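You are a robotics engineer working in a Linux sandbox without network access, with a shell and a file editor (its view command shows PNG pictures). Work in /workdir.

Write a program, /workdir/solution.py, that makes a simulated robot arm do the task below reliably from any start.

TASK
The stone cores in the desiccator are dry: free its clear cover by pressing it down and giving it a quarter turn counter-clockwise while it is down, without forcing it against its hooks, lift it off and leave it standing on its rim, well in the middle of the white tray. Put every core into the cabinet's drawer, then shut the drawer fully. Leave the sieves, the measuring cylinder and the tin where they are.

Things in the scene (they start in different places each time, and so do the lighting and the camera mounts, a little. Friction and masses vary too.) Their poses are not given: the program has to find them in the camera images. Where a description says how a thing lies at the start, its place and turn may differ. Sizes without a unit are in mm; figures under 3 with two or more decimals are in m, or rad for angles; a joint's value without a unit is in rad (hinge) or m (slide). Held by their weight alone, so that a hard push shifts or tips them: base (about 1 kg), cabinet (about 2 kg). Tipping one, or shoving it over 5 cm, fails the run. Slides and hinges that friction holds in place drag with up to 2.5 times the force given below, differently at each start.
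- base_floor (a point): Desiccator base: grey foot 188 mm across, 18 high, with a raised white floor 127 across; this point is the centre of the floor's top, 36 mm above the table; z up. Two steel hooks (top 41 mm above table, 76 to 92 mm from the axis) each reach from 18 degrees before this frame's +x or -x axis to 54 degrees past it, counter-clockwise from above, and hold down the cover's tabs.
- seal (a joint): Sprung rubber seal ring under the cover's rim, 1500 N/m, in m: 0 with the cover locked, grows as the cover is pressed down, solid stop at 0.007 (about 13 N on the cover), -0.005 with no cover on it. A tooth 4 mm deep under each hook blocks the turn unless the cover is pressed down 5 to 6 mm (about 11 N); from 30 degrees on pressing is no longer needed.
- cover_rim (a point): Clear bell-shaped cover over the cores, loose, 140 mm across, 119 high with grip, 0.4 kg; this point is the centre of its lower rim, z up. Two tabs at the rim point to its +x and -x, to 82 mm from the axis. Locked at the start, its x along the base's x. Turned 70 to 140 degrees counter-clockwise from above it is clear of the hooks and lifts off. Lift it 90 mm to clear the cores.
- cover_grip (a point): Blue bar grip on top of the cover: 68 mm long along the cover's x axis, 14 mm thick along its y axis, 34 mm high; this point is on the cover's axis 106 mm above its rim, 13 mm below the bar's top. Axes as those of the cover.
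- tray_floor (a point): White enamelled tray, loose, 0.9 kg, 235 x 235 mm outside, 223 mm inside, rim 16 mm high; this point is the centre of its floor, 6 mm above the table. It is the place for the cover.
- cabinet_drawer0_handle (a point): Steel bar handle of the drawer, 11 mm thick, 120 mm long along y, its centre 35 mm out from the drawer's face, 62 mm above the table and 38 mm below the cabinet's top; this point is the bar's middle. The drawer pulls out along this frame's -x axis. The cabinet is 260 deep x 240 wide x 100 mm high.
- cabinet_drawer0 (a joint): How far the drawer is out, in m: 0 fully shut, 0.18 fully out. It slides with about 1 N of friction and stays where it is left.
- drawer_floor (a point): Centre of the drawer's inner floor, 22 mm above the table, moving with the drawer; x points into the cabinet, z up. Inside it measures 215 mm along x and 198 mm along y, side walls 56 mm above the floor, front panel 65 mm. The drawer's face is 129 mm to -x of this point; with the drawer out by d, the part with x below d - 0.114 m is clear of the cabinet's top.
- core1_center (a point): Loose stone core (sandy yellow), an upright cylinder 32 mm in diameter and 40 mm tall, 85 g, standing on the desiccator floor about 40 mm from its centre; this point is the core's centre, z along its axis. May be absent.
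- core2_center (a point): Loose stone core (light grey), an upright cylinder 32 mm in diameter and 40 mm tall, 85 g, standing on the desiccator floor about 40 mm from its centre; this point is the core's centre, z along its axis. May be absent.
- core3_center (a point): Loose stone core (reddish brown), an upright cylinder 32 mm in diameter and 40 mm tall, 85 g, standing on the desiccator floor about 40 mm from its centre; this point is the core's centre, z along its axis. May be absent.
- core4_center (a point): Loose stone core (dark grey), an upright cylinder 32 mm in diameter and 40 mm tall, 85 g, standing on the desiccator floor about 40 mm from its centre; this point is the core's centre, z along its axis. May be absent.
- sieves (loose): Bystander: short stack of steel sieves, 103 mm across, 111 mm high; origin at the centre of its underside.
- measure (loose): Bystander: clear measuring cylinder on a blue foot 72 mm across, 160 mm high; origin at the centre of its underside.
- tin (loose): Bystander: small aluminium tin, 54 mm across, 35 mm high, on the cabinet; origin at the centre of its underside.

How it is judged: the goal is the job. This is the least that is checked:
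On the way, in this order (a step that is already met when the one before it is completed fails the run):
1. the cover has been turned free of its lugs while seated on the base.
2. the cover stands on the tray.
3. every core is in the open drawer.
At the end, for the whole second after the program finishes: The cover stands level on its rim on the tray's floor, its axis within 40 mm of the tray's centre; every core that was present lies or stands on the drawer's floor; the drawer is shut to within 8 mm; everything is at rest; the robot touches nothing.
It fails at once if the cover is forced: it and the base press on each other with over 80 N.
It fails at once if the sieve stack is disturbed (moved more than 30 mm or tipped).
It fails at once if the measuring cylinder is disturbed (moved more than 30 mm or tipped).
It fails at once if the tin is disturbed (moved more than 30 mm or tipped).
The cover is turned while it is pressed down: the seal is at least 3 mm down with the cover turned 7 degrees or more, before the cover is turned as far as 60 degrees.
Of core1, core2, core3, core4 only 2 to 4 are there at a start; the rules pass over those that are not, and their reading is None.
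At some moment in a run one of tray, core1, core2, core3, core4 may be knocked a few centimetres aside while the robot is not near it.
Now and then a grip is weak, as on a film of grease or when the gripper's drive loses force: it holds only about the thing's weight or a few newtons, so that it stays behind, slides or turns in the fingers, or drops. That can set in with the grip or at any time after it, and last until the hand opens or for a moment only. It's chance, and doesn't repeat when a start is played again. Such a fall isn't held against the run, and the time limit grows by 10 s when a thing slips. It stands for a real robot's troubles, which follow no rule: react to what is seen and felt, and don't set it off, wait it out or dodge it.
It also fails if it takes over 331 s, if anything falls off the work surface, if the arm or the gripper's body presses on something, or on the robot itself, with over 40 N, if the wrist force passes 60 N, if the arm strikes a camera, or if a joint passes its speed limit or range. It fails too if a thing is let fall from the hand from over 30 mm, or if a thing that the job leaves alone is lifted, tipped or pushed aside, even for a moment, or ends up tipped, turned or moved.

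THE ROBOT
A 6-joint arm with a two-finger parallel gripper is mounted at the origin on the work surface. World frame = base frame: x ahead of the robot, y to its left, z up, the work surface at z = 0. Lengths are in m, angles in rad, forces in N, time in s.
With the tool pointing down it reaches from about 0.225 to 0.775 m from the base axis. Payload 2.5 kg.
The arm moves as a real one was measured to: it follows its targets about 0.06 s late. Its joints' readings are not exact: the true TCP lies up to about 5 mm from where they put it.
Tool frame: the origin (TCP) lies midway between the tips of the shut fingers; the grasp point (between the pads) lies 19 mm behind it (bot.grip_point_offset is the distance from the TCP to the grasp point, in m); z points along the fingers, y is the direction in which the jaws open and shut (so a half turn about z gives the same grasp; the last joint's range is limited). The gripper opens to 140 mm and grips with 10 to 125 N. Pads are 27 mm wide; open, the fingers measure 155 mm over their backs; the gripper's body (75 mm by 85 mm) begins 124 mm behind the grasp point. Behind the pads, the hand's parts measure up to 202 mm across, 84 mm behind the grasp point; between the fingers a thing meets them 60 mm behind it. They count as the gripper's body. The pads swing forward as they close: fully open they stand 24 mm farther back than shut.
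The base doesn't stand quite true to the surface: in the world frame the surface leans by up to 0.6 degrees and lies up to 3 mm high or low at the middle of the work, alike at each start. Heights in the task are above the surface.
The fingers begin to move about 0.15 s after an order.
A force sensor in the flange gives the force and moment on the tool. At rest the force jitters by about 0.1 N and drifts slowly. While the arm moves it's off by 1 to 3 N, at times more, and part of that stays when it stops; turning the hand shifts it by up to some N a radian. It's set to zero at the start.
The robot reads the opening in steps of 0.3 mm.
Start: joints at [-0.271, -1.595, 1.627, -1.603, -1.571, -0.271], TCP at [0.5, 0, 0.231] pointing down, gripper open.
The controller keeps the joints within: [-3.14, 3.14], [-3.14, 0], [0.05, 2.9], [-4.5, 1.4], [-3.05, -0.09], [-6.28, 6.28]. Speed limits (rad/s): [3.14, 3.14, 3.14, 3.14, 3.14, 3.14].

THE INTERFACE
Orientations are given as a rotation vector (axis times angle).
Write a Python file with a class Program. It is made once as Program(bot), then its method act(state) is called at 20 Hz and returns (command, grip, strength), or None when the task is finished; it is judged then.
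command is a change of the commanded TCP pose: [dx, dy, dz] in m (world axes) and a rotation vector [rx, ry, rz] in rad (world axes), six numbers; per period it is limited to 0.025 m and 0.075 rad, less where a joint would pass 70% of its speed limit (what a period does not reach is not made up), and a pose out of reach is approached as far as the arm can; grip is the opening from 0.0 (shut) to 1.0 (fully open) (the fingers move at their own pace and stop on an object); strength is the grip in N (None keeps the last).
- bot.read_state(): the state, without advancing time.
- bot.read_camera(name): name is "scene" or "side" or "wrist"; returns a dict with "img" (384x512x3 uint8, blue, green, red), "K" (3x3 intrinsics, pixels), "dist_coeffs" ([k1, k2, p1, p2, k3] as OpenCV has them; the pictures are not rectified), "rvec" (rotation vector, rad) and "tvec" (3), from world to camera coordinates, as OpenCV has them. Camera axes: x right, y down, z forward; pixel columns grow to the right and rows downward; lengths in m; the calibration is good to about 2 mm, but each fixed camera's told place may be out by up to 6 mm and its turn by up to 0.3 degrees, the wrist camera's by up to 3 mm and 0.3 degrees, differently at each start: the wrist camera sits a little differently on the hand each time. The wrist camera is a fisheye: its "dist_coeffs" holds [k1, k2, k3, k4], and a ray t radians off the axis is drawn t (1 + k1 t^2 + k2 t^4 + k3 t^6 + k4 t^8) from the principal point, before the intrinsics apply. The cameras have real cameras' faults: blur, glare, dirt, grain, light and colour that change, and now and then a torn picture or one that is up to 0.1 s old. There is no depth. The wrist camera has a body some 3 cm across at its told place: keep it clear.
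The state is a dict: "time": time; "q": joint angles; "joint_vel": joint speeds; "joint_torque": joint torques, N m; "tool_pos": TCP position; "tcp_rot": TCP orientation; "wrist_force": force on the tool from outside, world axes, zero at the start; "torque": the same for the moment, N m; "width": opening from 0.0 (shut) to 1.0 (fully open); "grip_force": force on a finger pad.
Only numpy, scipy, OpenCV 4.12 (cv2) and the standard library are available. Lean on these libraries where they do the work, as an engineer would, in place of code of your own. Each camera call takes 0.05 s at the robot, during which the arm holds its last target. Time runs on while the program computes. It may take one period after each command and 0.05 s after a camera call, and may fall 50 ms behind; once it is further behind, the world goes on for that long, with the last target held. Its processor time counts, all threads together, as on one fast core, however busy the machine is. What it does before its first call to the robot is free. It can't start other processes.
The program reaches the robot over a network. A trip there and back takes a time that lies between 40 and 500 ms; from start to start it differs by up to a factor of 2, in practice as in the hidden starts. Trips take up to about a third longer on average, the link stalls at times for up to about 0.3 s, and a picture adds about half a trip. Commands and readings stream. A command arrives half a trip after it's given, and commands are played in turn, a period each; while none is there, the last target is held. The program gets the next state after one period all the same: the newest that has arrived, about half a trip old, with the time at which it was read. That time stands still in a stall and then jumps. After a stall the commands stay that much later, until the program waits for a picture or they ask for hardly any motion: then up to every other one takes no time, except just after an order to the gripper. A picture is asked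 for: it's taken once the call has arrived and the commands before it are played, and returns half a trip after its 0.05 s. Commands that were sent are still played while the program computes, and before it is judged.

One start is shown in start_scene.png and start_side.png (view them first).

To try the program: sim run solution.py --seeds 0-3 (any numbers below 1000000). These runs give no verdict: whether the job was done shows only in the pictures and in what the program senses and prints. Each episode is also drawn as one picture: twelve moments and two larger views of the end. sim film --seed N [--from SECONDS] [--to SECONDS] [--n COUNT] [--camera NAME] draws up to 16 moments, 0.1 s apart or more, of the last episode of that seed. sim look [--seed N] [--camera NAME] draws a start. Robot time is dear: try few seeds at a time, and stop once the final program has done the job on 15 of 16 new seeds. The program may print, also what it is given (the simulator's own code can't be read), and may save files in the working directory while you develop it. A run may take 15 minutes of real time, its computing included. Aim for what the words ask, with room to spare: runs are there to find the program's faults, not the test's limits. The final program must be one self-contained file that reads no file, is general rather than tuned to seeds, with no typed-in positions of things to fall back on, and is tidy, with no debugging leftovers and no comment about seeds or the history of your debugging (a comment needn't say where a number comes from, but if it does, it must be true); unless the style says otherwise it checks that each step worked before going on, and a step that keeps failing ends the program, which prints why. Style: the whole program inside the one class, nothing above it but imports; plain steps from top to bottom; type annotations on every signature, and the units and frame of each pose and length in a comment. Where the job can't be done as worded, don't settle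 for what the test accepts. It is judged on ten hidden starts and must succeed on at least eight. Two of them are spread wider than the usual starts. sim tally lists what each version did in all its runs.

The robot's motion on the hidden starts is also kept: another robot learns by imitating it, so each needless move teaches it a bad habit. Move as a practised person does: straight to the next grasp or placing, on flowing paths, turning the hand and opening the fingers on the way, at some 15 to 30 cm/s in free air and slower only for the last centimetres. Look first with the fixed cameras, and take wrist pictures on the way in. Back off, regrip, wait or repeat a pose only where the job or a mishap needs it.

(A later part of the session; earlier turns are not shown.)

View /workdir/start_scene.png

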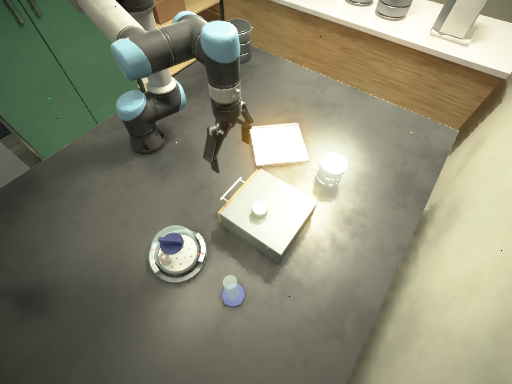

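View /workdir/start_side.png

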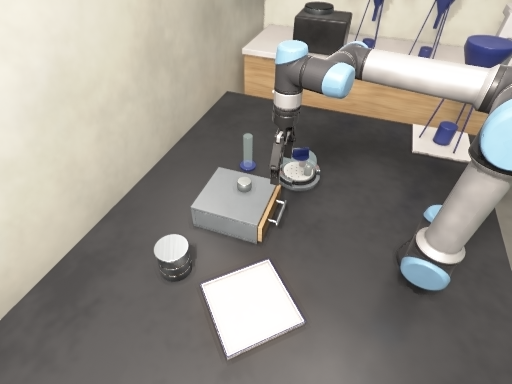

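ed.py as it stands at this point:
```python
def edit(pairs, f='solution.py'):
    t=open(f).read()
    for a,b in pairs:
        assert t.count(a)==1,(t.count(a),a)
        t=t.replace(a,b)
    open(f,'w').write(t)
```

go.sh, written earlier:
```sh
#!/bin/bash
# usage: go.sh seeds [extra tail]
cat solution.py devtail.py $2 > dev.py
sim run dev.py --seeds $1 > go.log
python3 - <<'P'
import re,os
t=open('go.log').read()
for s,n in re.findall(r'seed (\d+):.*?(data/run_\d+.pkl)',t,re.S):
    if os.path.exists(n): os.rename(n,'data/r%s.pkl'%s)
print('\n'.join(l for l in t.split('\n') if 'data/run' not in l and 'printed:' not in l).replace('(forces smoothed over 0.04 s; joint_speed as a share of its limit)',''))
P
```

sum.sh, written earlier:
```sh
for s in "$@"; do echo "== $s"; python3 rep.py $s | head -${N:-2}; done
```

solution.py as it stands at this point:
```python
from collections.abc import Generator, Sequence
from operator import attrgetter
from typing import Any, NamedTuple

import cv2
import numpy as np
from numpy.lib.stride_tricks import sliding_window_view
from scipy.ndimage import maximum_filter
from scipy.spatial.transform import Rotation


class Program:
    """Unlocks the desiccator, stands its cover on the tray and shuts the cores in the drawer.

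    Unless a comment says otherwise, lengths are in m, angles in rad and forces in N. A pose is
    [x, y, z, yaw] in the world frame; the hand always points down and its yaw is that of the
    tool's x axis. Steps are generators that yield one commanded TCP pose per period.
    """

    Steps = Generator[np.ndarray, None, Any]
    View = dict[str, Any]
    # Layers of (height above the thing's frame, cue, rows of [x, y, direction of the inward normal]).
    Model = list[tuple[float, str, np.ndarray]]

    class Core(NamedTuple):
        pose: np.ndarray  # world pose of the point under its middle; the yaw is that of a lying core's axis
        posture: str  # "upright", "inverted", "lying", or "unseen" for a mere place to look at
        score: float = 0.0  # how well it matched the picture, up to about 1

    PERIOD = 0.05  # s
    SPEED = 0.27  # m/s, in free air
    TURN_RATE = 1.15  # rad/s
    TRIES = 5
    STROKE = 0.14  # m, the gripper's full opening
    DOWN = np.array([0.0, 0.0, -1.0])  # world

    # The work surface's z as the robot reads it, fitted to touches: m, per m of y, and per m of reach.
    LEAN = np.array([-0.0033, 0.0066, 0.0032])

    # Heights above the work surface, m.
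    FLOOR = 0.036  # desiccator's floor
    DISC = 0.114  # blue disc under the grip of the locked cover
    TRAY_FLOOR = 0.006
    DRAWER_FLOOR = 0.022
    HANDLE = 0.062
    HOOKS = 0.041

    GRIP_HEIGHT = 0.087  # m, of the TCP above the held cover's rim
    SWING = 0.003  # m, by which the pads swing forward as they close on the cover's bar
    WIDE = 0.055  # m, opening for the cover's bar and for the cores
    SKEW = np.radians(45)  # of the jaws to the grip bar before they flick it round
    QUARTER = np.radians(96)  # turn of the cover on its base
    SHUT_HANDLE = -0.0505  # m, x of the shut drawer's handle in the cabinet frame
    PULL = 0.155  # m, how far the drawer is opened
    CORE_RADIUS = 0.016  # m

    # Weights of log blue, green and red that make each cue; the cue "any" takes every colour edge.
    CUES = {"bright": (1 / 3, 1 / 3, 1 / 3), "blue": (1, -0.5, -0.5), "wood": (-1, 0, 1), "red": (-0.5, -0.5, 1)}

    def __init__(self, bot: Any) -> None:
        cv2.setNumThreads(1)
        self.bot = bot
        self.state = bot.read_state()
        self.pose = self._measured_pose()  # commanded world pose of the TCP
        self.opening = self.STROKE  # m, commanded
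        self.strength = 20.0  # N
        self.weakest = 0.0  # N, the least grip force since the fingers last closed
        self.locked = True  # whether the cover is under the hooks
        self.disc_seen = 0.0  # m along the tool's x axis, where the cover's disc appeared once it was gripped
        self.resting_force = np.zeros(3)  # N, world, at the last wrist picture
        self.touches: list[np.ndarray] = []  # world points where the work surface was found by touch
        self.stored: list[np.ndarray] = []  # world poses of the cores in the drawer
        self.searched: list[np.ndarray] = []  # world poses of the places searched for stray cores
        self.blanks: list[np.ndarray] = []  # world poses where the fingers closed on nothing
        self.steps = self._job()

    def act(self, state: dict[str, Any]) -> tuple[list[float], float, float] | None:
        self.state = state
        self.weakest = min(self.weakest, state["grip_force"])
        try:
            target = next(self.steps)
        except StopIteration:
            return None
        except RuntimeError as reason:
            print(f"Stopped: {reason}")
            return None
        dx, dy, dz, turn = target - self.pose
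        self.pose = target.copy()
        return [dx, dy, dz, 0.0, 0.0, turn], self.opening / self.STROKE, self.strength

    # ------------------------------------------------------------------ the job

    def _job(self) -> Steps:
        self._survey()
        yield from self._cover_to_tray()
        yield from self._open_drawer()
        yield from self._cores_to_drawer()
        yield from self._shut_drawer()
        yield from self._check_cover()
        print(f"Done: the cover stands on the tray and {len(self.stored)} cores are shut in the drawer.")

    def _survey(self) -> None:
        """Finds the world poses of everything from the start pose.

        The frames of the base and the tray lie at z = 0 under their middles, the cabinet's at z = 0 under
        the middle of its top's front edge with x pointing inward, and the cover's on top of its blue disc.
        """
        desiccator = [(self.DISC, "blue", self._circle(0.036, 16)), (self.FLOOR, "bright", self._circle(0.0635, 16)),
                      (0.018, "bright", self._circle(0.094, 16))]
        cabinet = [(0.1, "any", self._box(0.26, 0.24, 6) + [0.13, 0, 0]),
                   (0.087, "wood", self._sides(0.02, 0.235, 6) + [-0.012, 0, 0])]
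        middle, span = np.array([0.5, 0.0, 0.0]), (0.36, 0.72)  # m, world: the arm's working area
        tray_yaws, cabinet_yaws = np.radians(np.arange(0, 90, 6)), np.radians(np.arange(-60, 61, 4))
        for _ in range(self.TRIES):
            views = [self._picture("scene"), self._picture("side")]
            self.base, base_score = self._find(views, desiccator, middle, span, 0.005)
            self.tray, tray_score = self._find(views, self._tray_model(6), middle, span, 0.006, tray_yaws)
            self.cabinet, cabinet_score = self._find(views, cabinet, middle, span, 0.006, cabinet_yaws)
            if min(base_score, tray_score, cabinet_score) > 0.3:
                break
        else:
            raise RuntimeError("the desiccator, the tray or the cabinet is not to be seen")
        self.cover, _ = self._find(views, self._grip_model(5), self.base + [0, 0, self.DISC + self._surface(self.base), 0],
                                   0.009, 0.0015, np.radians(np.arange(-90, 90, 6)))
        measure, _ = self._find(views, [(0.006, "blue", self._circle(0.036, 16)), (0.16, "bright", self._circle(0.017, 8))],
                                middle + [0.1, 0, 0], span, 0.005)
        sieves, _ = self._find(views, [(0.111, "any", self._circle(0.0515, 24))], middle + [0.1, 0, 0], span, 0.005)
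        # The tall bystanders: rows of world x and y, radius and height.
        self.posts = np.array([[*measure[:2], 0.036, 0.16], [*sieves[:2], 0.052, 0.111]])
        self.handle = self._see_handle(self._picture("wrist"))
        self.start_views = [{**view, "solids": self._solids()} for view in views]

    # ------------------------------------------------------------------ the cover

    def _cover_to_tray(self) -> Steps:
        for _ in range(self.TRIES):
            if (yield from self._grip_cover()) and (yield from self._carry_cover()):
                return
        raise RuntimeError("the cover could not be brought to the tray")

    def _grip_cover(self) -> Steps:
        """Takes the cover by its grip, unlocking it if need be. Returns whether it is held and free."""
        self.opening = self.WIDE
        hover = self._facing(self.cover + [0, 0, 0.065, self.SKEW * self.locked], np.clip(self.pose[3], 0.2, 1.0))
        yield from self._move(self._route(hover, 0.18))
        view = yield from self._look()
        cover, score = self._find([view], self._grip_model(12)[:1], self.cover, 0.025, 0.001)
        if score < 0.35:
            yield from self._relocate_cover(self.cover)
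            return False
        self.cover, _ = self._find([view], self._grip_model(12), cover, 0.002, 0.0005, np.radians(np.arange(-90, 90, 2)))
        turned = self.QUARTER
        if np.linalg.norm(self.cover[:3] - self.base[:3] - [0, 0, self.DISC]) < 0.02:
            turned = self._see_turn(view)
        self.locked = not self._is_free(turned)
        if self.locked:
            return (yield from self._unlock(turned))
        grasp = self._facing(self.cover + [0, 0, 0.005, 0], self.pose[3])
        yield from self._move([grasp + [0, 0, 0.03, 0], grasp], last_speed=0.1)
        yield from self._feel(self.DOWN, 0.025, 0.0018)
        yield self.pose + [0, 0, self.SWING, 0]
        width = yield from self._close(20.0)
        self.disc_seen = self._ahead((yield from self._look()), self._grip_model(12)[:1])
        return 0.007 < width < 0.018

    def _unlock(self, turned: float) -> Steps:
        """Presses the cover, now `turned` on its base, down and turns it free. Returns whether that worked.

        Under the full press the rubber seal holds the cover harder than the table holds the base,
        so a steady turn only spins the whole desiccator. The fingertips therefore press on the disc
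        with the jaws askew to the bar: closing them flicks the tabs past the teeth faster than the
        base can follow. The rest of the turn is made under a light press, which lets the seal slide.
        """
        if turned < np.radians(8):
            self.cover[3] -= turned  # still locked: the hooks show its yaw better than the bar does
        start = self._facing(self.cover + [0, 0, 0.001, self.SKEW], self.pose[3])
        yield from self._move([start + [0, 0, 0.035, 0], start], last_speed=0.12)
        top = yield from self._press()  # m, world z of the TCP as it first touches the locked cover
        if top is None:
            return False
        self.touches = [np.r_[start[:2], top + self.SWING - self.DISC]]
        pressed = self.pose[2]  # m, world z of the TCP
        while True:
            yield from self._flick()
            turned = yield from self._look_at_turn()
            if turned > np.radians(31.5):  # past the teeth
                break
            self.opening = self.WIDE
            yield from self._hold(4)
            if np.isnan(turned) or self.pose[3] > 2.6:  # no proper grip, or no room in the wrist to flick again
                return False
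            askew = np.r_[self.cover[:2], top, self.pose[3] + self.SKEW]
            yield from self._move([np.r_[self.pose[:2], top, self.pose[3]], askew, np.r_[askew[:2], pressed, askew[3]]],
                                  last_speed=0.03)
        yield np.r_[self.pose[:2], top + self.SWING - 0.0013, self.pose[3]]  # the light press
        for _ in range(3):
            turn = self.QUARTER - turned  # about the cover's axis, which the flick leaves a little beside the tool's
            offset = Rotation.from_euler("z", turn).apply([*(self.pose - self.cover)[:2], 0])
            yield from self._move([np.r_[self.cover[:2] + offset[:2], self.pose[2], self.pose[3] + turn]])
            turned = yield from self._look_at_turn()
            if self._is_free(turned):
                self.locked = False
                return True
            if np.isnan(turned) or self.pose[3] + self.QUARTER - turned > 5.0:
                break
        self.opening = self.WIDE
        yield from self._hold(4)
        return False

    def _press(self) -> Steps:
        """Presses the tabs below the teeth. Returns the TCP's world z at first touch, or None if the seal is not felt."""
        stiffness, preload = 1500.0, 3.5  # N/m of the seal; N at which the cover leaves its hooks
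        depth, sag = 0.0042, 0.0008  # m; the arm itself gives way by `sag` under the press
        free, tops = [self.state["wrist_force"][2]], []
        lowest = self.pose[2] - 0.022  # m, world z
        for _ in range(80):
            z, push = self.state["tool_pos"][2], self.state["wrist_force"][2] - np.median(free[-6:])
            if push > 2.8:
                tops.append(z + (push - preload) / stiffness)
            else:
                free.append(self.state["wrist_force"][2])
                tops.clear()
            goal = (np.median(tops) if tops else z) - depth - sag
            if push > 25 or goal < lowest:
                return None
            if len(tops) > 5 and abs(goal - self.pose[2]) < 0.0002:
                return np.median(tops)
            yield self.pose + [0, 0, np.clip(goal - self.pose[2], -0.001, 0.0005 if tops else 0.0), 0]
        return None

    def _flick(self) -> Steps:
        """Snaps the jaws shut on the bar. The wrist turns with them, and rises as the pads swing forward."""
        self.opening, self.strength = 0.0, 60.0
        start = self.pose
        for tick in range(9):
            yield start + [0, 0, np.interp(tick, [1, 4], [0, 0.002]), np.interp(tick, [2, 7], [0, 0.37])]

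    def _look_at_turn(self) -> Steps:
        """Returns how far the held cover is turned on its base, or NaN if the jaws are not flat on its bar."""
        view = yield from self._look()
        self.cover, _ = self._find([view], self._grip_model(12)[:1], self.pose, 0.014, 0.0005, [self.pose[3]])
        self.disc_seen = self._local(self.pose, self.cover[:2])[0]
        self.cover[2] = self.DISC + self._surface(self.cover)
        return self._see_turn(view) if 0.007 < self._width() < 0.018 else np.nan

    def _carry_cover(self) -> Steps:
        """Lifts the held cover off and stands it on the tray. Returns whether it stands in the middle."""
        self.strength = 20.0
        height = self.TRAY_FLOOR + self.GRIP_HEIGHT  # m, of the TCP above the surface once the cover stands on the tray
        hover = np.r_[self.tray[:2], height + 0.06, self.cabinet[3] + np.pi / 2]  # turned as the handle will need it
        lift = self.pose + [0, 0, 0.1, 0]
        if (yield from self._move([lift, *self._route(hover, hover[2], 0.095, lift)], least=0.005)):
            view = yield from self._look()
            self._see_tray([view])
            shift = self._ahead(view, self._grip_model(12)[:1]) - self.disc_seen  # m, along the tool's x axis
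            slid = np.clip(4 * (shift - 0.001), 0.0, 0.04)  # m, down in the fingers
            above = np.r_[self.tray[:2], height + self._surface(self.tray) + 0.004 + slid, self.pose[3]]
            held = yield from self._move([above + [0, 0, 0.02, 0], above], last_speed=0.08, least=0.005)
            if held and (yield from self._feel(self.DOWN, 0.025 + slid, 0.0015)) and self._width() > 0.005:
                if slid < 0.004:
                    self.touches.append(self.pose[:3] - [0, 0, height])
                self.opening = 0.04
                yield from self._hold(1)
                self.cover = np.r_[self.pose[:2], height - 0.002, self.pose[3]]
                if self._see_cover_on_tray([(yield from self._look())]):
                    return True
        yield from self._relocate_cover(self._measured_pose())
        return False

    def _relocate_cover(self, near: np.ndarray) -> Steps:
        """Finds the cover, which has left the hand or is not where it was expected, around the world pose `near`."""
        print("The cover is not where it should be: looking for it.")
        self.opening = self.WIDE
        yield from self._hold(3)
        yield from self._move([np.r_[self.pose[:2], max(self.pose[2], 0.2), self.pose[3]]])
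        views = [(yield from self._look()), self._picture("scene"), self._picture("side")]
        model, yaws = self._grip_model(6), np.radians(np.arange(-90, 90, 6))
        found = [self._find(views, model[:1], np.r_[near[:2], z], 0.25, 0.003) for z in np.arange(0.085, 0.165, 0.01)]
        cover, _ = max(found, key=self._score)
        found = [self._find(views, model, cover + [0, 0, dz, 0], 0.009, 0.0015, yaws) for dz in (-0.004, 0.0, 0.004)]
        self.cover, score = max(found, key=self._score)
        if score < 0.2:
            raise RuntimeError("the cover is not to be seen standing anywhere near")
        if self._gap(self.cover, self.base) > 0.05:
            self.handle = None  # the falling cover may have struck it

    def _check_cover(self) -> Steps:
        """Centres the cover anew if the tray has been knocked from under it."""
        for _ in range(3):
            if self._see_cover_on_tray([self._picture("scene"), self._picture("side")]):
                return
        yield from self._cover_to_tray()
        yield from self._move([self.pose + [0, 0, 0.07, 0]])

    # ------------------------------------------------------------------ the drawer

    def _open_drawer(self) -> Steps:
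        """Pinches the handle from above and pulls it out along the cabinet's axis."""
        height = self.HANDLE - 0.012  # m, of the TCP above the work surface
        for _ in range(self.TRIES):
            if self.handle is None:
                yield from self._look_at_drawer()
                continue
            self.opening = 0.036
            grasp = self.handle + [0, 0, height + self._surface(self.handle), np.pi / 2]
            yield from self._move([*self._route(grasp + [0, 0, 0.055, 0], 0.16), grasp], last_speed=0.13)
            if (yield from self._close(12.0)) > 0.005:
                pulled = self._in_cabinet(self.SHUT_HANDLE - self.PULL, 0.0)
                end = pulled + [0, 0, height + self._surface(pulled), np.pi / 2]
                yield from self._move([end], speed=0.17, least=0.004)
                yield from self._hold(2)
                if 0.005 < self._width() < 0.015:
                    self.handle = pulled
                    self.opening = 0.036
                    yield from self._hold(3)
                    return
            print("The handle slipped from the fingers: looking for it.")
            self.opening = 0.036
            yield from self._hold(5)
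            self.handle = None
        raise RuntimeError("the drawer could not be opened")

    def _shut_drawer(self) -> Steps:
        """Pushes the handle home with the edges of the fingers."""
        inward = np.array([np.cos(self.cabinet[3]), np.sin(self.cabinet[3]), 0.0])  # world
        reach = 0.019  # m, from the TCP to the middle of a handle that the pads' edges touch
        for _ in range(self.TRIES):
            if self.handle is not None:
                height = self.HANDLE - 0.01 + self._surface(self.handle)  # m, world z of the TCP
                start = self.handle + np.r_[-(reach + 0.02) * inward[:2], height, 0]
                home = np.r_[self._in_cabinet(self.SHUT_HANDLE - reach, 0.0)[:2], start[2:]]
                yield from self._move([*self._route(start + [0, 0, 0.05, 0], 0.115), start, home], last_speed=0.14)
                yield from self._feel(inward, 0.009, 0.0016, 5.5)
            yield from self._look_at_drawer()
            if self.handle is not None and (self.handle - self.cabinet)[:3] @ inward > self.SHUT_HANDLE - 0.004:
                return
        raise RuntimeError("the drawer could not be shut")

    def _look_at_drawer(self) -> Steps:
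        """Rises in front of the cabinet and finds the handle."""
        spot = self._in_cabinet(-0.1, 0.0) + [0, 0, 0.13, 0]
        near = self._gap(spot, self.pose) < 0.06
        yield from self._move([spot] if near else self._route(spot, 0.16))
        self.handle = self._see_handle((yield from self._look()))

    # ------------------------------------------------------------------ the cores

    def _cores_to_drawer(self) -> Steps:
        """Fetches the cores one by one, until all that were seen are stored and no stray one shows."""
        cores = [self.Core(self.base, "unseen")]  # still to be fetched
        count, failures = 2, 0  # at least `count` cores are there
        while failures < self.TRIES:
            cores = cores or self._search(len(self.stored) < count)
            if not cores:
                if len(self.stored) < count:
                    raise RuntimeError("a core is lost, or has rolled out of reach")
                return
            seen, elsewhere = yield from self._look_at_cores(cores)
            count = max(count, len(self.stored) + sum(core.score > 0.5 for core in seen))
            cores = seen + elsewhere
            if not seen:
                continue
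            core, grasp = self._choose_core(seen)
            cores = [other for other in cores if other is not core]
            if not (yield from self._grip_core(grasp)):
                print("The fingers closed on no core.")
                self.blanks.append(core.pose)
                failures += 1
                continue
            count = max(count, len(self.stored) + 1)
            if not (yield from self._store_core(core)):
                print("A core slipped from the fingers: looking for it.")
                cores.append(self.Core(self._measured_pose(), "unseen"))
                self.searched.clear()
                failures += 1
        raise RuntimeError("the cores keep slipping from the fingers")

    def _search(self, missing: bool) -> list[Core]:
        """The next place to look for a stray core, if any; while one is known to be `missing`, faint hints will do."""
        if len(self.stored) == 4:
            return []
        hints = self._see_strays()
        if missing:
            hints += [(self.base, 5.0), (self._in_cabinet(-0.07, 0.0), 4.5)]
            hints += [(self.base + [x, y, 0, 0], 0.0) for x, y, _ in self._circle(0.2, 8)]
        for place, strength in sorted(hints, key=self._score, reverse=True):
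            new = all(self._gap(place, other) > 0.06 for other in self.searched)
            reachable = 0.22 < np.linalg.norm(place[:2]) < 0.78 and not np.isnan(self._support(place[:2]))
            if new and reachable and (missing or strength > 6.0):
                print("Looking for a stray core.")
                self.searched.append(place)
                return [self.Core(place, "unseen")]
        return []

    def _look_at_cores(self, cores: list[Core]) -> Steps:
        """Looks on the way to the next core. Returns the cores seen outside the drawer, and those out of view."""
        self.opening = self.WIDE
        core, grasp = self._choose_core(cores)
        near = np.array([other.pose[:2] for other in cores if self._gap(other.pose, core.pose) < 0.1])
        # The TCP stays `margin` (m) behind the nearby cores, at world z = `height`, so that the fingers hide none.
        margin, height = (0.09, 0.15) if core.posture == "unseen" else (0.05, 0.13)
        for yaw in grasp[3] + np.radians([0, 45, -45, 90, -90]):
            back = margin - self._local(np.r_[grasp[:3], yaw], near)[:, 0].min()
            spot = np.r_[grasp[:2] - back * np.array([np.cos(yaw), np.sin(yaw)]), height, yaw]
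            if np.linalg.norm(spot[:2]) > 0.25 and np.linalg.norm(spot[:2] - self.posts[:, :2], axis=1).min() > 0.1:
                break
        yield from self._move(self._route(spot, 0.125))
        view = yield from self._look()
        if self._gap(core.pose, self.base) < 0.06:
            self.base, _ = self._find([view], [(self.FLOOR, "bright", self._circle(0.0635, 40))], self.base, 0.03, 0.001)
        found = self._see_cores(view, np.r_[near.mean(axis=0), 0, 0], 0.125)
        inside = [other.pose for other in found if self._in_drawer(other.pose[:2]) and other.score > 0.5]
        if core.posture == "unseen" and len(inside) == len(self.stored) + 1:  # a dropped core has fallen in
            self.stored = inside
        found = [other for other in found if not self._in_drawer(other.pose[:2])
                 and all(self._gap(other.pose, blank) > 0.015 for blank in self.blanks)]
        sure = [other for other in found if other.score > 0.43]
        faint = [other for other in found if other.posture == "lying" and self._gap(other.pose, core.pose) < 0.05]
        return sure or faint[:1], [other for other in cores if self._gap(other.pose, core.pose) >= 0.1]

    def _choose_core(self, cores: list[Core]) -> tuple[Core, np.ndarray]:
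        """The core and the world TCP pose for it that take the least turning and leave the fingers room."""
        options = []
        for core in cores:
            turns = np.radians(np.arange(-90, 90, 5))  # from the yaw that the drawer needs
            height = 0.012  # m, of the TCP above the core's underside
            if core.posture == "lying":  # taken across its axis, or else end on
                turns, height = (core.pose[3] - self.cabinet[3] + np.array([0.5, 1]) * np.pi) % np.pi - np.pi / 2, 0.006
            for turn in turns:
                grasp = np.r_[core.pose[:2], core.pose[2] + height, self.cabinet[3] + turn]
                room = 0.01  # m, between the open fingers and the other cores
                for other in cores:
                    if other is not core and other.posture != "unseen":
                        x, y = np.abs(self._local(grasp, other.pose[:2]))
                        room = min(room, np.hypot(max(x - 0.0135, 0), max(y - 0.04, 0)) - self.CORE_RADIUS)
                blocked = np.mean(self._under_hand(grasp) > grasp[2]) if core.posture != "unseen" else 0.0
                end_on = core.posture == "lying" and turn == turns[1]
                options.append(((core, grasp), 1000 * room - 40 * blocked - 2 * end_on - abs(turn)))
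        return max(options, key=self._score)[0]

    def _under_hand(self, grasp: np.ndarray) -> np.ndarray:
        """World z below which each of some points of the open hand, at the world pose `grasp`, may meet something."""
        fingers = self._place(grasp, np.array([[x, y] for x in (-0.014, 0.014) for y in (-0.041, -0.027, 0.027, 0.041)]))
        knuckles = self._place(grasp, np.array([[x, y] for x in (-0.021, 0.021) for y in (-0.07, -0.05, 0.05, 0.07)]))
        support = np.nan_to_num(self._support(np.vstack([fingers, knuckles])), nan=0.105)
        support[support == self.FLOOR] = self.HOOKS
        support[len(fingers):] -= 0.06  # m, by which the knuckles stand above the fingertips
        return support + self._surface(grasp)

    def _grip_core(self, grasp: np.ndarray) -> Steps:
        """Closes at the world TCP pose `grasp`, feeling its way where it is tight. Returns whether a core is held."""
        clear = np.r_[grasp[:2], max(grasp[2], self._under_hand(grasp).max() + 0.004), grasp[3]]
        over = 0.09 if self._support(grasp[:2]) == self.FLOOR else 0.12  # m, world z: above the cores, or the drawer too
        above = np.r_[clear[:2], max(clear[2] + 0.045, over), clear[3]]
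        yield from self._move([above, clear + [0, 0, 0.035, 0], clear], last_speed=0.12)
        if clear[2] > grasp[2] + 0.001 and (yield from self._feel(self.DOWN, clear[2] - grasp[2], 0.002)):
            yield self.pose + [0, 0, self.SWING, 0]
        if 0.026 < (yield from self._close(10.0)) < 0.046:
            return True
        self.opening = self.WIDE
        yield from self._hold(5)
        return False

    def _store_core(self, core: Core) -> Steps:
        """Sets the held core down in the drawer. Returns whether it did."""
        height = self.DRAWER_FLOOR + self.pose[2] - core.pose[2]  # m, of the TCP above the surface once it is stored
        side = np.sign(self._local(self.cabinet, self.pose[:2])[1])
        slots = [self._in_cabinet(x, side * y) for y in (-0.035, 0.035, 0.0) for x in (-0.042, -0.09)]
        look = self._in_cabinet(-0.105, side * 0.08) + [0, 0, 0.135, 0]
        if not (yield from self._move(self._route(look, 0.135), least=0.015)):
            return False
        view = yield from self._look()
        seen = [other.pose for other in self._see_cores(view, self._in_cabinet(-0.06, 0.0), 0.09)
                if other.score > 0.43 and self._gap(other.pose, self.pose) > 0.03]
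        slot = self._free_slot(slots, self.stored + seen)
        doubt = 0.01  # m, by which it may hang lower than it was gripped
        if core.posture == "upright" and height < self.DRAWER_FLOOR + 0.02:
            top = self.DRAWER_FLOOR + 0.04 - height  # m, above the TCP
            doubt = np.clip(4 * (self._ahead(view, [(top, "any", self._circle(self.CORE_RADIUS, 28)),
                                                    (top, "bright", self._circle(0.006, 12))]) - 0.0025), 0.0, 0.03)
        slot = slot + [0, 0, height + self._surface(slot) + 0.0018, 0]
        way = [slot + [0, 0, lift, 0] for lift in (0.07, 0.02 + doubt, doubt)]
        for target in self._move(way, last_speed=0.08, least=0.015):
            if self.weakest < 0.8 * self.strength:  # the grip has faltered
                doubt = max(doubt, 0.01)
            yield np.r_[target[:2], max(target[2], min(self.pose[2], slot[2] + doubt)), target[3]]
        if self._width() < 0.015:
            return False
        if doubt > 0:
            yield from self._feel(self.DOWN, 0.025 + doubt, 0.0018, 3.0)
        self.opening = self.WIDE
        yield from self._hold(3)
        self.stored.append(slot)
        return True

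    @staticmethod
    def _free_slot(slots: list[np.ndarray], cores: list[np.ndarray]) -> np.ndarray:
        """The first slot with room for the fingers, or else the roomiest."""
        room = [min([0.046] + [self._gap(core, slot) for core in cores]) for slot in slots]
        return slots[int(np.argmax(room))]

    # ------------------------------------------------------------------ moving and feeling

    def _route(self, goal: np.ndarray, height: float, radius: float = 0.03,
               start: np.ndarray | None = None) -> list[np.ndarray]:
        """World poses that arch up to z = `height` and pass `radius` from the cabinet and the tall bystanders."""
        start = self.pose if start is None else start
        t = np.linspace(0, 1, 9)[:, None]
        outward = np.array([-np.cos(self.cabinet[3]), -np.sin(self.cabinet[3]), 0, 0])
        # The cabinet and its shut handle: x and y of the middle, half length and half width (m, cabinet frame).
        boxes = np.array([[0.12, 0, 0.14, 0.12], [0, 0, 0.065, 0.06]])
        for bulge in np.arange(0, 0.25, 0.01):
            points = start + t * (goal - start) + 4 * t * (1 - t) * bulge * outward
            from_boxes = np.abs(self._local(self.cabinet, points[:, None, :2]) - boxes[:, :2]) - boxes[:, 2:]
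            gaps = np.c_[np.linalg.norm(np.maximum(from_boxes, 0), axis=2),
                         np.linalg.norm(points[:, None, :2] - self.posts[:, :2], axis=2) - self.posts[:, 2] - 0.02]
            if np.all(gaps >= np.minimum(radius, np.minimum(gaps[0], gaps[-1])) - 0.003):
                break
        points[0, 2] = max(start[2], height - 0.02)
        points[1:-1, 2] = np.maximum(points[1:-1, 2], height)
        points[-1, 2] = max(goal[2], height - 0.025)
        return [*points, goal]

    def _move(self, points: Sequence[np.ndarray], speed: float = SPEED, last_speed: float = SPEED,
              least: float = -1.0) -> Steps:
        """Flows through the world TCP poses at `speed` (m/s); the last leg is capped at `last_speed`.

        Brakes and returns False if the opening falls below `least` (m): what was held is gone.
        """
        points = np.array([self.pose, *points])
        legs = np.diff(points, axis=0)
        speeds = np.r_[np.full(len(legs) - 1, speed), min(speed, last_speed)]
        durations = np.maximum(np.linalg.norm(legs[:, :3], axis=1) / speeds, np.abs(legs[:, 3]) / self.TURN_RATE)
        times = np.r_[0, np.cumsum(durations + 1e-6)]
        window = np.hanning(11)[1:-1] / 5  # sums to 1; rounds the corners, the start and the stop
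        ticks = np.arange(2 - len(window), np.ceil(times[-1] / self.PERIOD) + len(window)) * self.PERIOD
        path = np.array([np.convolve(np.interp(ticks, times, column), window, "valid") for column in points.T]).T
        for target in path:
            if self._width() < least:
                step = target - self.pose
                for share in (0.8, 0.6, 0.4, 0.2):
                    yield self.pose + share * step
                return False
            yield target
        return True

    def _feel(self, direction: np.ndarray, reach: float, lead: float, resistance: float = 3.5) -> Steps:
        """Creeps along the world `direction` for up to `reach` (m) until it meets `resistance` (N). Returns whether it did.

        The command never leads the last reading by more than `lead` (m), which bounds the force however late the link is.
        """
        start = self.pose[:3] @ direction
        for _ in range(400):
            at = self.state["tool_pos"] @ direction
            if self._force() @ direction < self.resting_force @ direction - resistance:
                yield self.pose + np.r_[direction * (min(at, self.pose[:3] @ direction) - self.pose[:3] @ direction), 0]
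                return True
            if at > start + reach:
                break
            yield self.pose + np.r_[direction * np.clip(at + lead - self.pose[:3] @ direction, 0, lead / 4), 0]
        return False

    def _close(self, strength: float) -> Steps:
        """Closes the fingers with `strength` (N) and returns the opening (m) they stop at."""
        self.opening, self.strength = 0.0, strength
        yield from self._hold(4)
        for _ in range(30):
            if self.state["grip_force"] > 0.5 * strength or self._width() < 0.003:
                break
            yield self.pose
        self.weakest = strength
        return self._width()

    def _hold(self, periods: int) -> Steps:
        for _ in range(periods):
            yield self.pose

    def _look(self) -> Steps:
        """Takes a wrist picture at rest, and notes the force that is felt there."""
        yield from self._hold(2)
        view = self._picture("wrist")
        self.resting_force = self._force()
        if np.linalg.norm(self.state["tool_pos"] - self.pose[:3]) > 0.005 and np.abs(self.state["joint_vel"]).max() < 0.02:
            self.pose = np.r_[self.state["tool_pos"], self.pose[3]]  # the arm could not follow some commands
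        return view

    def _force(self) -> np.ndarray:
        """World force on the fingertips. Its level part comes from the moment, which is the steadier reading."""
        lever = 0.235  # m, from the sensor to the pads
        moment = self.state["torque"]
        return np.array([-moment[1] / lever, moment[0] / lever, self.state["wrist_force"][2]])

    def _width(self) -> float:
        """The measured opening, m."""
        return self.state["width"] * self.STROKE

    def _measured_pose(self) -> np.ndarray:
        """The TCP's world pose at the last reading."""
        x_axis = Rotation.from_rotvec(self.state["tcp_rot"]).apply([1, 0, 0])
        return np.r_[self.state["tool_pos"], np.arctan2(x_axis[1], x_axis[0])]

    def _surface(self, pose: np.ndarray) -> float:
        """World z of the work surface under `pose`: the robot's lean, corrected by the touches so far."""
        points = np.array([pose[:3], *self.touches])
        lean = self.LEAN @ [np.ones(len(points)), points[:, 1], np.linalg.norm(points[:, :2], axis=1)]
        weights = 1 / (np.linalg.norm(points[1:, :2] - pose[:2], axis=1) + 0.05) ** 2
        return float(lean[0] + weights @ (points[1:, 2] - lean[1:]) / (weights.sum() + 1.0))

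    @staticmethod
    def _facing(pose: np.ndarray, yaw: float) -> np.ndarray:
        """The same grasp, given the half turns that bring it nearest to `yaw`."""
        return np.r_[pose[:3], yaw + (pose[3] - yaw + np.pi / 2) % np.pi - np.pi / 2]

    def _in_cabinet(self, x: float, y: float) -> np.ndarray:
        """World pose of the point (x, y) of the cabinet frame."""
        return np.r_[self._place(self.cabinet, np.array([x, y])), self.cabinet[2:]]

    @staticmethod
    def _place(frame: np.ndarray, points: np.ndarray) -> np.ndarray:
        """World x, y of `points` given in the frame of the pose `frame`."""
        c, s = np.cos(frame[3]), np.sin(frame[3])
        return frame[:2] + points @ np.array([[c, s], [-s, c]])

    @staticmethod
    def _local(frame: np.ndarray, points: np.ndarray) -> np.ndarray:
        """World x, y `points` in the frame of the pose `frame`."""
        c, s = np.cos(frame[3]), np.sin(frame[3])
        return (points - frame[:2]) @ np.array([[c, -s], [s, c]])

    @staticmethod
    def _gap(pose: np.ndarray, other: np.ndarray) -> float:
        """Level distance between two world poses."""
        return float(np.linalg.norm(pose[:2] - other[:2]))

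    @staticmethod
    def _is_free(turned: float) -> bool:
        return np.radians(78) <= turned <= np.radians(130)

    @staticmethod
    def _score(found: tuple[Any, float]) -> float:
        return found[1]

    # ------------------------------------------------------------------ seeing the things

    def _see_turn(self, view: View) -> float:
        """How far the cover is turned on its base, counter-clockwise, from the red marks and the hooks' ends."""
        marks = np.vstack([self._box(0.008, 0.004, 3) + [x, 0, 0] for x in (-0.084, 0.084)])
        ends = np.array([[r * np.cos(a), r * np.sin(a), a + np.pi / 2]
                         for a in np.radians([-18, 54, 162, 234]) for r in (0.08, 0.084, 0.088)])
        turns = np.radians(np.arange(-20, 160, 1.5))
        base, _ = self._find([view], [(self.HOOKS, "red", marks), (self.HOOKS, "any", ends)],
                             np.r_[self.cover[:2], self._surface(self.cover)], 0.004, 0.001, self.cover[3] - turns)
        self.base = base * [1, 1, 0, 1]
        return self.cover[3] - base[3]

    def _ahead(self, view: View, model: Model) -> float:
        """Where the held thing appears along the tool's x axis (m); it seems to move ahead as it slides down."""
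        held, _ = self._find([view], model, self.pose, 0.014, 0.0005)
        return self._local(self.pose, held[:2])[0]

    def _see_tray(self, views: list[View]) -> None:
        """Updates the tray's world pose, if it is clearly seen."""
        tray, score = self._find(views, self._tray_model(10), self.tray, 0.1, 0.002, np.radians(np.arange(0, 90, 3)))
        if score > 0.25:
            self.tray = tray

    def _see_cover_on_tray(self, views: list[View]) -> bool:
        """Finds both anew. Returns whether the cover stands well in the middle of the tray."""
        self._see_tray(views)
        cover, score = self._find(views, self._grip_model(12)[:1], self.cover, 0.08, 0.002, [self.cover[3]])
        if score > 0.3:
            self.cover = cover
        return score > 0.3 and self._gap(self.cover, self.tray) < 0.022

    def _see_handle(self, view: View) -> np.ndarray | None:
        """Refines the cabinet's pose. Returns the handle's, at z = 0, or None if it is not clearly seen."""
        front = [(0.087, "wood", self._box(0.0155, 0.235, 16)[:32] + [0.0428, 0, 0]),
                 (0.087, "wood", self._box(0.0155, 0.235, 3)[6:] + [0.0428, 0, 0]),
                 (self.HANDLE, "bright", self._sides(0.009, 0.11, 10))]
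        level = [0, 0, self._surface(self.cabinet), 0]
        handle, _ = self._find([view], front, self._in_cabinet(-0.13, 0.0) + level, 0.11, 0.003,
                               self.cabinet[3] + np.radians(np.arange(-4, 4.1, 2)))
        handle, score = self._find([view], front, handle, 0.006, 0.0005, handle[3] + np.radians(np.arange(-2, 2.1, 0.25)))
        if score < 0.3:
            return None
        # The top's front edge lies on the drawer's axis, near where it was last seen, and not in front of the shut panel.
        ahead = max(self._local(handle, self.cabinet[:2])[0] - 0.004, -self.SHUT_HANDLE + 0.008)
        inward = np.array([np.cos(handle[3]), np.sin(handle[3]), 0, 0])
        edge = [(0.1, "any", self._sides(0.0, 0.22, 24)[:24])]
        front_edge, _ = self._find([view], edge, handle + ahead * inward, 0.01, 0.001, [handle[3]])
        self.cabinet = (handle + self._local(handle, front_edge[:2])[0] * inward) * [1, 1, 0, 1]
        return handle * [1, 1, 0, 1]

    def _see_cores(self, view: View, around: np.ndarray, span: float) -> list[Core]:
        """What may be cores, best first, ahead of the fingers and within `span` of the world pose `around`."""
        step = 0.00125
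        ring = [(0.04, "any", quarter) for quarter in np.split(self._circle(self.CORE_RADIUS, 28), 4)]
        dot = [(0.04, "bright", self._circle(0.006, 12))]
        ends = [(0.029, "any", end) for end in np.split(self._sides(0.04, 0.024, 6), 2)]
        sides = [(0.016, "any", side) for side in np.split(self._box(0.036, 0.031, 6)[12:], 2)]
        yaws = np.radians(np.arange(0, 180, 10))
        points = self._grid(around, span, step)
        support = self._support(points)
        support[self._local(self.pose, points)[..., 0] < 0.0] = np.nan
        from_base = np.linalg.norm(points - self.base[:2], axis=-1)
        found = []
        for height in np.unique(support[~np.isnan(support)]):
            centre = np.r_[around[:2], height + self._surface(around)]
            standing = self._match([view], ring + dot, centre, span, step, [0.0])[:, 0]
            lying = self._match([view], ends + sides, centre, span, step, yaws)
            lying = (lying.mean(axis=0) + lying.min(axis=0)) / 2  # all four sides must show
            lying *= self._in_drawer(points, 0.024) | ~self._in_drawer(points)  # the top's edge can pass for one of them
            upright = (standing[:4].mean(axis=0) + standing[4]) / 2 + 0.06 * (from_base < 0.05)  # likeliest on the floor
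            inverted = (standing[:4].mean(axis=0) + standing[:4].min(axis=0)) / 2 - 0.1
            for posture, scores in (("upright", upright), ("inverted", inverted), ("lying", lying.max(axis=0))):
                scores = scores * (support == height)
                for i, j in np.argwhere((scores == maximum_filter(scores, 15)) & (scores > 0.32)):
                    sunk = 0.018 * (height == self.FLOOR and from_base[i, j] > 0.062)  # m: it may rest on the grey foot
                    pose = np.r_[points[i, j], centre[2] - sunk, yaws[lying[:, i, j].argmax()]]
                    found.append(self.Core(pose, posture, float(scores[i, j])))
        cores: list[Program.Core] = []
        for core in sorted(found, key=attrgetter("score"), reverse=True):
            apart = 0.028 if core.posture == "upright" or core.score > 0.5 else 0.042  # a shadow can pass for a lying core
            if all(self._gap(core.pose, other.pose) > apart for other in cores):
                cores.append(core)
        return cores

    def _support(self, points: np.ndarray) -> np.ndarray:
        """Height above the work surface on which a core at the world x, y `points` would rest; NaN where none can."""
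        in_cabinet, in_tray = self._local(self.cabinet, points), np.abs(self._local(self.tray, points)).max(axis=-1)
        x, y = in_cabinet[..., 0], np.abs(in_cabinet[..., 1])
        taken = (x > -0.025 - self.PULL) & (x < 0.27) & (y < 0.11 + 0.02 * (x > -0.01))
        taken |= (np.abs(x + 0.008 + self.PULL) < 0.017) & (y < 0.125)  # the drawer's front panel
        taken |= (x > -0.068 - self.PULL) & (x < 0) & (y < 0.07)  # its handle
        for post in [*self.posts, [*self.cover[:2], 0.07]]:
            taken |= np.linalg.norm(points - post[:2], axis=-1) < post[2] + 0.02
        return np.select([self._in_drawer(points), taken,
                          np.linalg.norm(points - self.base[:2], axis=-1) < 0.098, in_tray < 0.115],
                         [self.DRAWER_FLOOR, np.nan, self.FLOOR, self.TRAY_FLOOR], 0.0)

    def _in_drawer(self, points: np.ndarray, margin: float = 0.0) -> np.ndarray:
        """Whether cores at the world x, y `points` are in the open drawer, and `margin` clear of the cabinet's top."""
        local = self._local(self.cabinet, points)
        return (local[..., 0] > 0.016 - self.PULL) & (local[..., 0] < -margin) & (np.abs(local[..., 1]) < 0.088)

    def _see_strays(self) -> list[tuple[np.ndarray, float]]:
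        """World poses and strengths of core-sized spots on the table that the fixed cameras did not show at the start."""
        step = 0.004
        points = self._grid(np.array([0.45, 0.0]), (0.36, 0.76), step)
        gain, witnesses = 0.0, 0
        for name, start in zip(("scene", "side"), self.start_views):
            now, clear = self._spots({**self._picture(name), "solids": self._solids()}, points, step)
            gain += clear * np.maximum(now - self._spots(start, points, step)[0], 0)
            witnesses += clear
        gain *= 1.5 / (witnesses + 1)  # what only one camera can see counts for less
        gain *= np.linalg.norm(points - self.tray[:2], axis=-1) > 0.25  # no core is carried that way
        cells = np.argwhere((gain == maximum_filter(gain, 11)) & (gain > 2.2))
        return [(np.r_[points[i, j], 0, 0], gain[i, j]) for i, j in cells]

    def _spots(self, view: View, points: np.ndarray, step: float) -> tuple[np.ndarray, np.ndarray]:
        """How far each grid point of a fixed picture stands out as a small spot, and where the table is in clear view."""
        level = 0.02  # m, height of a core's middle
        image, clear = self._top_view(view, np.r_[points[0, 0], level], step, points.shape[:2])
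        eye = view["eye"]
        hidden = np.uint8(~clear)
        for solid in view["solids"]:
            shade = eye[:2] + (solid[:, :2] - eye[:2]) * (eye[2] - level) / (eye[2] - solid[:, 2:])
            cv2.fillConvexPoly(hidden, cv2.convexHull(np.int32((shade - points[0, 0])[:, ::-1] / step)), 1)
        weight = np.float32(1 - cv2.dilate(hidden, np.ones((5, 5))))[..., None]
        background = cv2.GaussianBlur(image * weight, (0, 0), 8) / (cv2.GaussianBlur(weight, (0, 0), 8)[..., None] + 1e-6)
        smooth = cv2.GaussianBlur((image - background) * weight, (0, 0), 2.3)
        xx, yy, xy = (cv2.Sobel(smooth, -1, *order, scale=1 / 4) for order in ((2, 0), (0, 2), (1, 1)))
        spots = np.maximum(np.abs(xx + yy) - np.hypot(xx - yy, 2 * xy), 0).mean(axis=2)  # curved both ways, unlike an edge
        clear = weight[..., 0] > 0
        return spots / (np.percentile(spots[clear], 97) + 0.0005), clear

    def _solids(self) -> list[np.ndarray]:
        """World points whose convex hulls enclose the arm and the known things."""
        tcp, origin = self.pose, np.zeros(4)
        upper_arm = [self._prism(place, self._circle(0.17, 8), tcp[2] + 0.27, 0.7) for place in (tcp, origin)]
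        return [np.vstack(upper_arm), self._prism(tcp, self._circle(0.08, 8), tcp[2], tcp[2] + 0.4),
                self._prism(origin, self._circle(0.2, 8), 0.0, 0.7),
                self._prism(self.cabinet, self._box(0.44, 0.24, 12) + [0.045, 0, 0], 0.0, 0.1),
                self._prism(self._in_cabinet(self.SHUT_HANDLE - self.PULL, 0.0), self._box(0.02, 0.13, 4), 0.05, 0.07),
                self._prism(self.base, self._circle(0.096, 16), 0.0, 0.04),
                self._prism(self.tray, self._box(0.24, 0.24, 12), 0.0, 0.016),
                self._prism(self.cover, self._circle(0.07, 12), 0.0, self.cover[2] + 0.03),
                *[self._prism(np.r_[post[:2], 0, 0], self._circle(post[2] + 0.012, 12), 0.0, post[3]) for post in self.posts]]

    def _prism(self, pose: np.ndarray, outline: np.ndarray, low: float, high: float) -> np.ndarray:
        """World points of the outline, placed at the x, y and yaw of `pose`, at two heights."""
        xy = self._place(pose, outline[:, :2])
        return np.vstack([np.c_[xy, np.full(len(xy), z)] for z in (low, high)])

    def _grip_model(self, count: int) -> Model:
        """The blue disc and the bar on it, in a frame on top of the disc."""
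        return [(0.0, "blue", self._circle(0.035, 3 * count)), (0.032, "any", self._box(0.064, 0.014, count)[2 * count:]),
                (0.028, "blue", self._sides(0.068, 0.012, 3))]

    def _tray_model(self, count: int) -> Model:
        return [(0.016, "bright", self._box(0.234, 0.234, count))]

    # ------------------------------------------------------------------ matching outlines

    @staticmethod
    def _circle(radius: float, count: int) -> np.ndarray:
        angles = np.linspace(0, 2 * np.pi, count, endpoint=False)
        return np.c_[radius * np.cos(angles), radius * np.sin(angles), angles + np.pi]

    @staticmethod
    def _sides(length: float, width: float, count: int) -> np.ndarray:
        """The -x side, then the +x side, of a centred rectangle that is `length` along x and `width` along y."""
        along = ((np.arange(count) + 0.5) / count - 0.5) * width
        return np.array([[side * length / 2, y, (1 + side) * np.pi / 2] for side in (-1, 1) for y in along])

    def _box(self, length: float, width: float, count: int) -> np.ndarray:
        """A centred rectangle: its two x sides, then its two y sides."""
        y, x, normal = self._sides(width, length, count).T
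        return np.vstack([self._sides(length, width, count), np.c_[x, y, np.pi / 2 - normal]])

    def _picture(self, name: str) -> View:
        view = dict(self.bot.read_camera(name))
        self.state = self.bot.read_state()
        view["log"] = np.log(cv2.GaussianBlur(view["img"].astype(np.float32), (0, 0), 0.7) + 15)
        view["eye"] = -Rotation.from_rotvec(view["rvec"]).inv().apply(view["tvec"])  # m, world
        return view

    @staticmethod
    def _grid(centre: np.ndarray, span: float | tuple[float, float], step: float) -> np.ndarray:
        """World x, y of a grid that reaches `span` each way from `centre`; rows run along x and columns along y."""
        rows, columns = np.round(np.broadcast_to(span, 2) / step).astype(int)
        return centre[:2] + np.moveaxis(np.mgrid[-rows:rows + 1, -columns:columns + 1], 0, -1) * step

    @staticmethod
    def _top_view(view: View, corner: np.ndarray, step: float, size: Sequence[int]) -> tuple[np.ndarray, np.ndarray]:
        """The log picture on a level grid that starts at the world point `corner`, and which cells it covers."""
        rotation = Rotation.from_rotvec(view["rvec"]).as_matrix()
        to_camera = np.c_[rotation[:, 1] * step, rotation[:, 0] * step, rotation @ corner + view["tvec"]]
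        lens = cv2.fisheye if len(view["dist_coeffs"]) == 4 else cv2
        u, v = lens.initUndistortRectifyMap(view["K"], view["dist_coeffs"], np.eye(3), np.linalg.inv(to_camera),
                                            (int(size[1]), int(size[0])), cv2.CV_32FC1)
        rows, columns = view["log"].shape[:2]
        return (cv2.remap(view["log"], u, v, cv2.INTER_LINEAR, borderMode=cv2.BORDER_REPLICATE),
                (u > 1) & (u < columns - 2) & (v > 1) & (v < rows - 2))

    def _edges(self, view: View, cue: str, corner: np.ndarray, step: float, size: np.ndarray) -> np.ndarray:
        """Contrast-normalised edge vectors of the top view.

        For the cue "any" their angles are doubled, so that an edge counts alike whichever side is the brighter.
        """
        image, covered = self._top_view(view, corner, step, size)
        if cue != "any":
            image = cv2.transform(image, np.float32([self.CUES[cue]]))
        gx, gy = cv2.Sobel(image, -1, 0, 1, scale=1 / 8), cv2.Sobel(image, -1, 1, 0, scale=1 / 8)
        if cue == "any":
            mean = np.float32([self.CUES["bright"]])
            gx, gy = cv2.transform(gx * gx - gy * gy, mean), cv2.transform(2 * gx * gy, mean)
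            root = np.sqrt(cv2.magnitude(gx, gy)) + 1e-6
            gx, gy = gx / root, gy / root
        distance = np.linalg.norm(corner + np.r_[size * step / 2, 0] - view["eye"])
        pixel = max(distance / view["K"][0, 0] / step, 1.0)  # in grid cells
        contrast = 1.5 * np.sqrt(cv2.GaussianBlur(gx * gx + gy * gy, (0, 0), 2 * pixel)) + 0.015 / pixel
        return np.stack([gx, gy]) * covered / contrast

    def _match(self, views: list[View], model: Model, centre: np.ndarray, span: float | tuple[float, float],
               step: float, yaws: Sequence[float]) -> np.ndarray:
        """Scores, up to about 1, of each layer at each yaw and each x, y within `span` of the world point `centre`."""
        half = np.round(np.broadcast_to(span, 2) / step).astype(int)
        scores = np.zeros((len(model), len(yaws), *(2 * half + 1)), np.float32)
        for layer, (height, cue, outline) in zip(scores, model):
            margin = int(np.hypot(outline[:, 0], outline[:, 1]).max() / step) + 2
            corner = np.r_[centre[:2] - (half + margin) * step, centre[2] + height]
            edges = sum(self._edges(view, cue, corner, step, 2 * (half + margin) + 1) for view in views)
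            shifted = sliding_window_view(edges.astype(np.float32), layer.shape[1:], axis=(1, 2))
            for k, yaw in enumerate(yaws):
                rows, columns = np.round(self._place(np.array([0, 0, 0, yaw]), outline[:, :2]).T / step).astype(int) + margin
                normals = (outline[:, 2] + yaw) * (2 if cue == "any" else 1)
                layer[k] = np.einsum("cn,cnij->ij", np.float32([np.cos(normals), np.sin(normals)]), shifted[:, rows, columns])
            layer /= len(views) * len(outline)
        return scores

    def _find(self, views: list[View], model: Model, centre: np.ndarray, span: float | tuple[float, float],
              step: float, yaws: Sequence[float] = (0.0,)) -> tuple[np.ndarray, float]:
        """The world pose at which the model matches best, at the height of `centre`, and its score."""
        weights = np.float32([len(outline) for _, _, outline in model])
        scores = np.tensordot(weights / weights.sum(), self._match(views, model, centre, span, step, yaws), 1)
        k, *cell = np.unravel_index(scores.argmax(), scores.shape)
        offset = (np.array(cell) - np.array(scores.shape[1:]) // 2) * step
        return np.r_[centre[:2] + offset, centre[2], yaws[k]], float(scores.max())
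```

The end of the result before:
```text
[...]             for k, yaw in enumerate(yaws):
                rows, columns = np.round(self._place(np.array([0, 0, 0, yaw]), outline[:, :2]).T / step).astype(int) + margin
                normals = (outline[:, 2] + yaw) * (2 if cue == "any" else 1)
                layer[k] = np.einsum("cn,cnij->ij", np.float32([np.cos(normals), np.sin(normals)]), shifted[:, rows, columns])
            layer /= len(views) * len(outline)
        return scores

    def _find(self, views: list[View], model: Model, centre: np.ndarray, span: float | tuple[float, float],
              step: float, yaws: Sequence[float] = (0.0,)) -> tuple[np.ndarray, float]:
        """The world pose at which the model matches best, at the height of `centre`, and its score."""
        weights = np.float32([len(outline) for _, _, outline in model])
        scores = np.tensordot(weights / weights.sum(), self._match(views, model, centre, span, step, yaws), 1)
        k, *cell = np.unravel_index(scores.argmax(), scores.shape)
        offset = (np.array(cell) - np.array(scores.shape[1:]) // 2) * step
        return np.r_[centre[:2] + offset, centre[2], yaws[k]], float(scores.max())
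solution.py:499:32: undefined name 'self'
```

```bash
cd /workdir && python3 - <<'P'
from ed import edit
edit([
('''    @staticmethod
    def _free_slot(slots''','''    def _free_slot(self, slots'''),
('"""The first slot with room for the fingers, or else the roomiest."""','"""The first of the world poses `slots` with room for the fingers beside `cores`, or else the roomiest."""'),
("*[self._prism(np.r_[post[:2], 0, 0], self._circle(post[2] + 0.012, 12), 0.0, post[3]) for post in self.posts]]","*[self._prism(np.array([x, y, 0, 0]), self._circle(r + 0.012, 12), 0.0, z) for x, y, r, z in self.posts]]"),
('''                layer[k] = np.einsum("cn,cnij->ij", np.float32([np.cos(normals), np.sin(normals)]), shifted[:, rows, columns])
''','''                expected = np.float32([np.cos(normals), np.sin(normals)])
                layer[k] = np.einsum("cn,cnij->ij", expected, shifted[:, rows, columns])
'''),
('''    def _tray_model(self, count: int) -> Model:
''','''    def _tray_model(self, count: int) -> Model:
        """The outer edge of the tray's white rim, in a frame on the work surface."""
'''),
('''    def _circle(radius: float, count: int) -> np.ndarray:
''','''    def _circle(radius: float, count: int) -> np.ndarray:
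        """The outline of a centred circle."""
'''),
('''    def _picture(self, name: str) -> View:
''','''    def _picture(self, name: str) -> View:
        """Reads a camera, and adds the logarithm of its picture and the camera's place."""
'''),
("        step = 0.004\n","        step = 0.004  # m\n"),
("        step = 0.00125\n","        step = 0.00125  # m\n"),
("""0.1 > 0""","") if False else ("(0.36, 0.76), step)\n","(0.36, 0.76), step)  # the arm's working area\n"),
])
P
python3 -m pyflakes solution.py; cat >> drop.py <<'P'
    k=0
    def _see_cover_on_tray(s,v):
        r=super()._see_cover_on_tray(v)
        if len(v)==2 and s.k<CK: s.k+=1; return False
        return r
P
(echo "CT=36;KT=45;CK=3"; cat drop.py) > d1.py; ./go.sh 31 d1.py; (echo "CT=22;KT=12;CK=0"; cat drop.py) > d1.py; ./go.sh 46 d1.py; N=2 bash sum.sh 31 46; sim tally | tail -3
```

```text
seed 31: ran (71.94 s, 0.34 s of it while the program computed)
  peaks : {'wrist_N': 29.97, 'joint_speed': 0.48}
    The cover is not where it should be: looking for it.
    Done: the cover stands on the tray and 3 cores are shut in the drawer.
seed 31 drawn, picture: /workdir/pics/film_88_31.png
1 run

seed 46: stopped at 90.14 s: the force at the wrist passed 60 N (90.14 s, 0.82 s of it while the program computed)
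  peaks : {'wrist_N': 60.7, 'joint_speed': 0.51}
    The cover is not where it should be: looking for it.
    A core slipped from the fingers: looking for it.
    Looking for a stray core.
    A core slipped from the fingers: looking for it.
    Looking for a stray core.
    Looking for a stray core.
seed 46 drawn, picture: /workdir/pics/film_89_46.png
1 run

== 31
EV 0.9 out 9.2 | 3.2 turn -0 | 5.6 turn 36 | 7.5 turn 90 | 18.1 ah -0.1 ds 4.7 | 20.6 ah -0.1 ds -0.1 | 22.7 ontray True 2.0 | 25.3 out 7.3 | 32.2 cores u87,u82,u71,u33,u33 | 36.3 cores  | 36.3 ah -0.6 | 40.6 cores u95,u78,u32 | 44.7 cores  | 44.7 ah -0.6 | 48.7 cores u73,u36,u32 | 52.5 cores u66 | 52.5 ah -0.1 | 54.5 strays (0.64 -0.36)2.8 | 59.0 out -0.9 | 59.6 ontray True 5.7 | 60.2 ontray True 5.7 | 60.9 ontray True 5.7 | 66.2 ah 2.4 ds -0.1 | 67.6 ah 2.4 ds 2.4 | 69.8 ontray True 2.8
touch [(518.0, -401.0, -3.9), (564.0, 362.0, 2.0), (564.0, 360.0, 2.0)]
== 46
EV 0.9 out 1.5 | 2.6 turn 3 | 5.0 turn 40 | 6.7 turn 90 | 15.8 ah 2.0 ds -2.5 | 18.9 ah 1.5 ds 2.0 | 21.0 ontray True 2.0 | 23.4 out 3.4 | 30.1 cores u85,u74,u71,u35 | 33.8 cores  | 33.8 ah 0.5 | 38.6 cores u83,u73,u32,u32 | 43.2 cores u77 | 46.7 cores u78 | 46.7 ah -0.0 | 50.0 cores l37,l36 | 50.7 strays (0.09 0.20)5.2,(0.16 0.19)2.9,(0.44 0.08)4.0,(0.60 0.30)4.4,(0.61 0.13)5.3,(0.62 0.28)2.9 | 51.8 cores l61 | 70.3 cores l65 | 78.3 cores u73,l57 | 82.3 strays (0.09 0.20)2.6,(0.42 -0.09)2.5,(0.43 0.08)2.5,(0.60 0.30)6.7 | 84.5 cores  | 85.1 strays (0.09 0.20)5.5,(0.21 0.04)2.6,(0.39 0.06)6.3,(0.60 0.30)4.1,(0.62 0.28)2.9 | 87.1 cores  | 87.8 strays (0.22 0.02)2.4,(0.38 0.06)2.8,(0.41 -0.10)2.8,(0.43 0.03)4.1,(0.60 0.30)5.1,(0.62 0.28)3.2
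touch [(498.5, 250.5, 1.0), (608.0, -334.0, -2.7)]
version 21, dev.py: 1 runs, on seeds 31; peak wrist force 30 N, highest fall 77 mm, largest shift of a thing to be left alone 0 mm
version 22, dev.py: 1 runs, on seeds 46; peak wrist force 61 N, highest fall 69 mm, largest shift of a thing to be left alone 94 mm
The program as it stands hasn't run.
```

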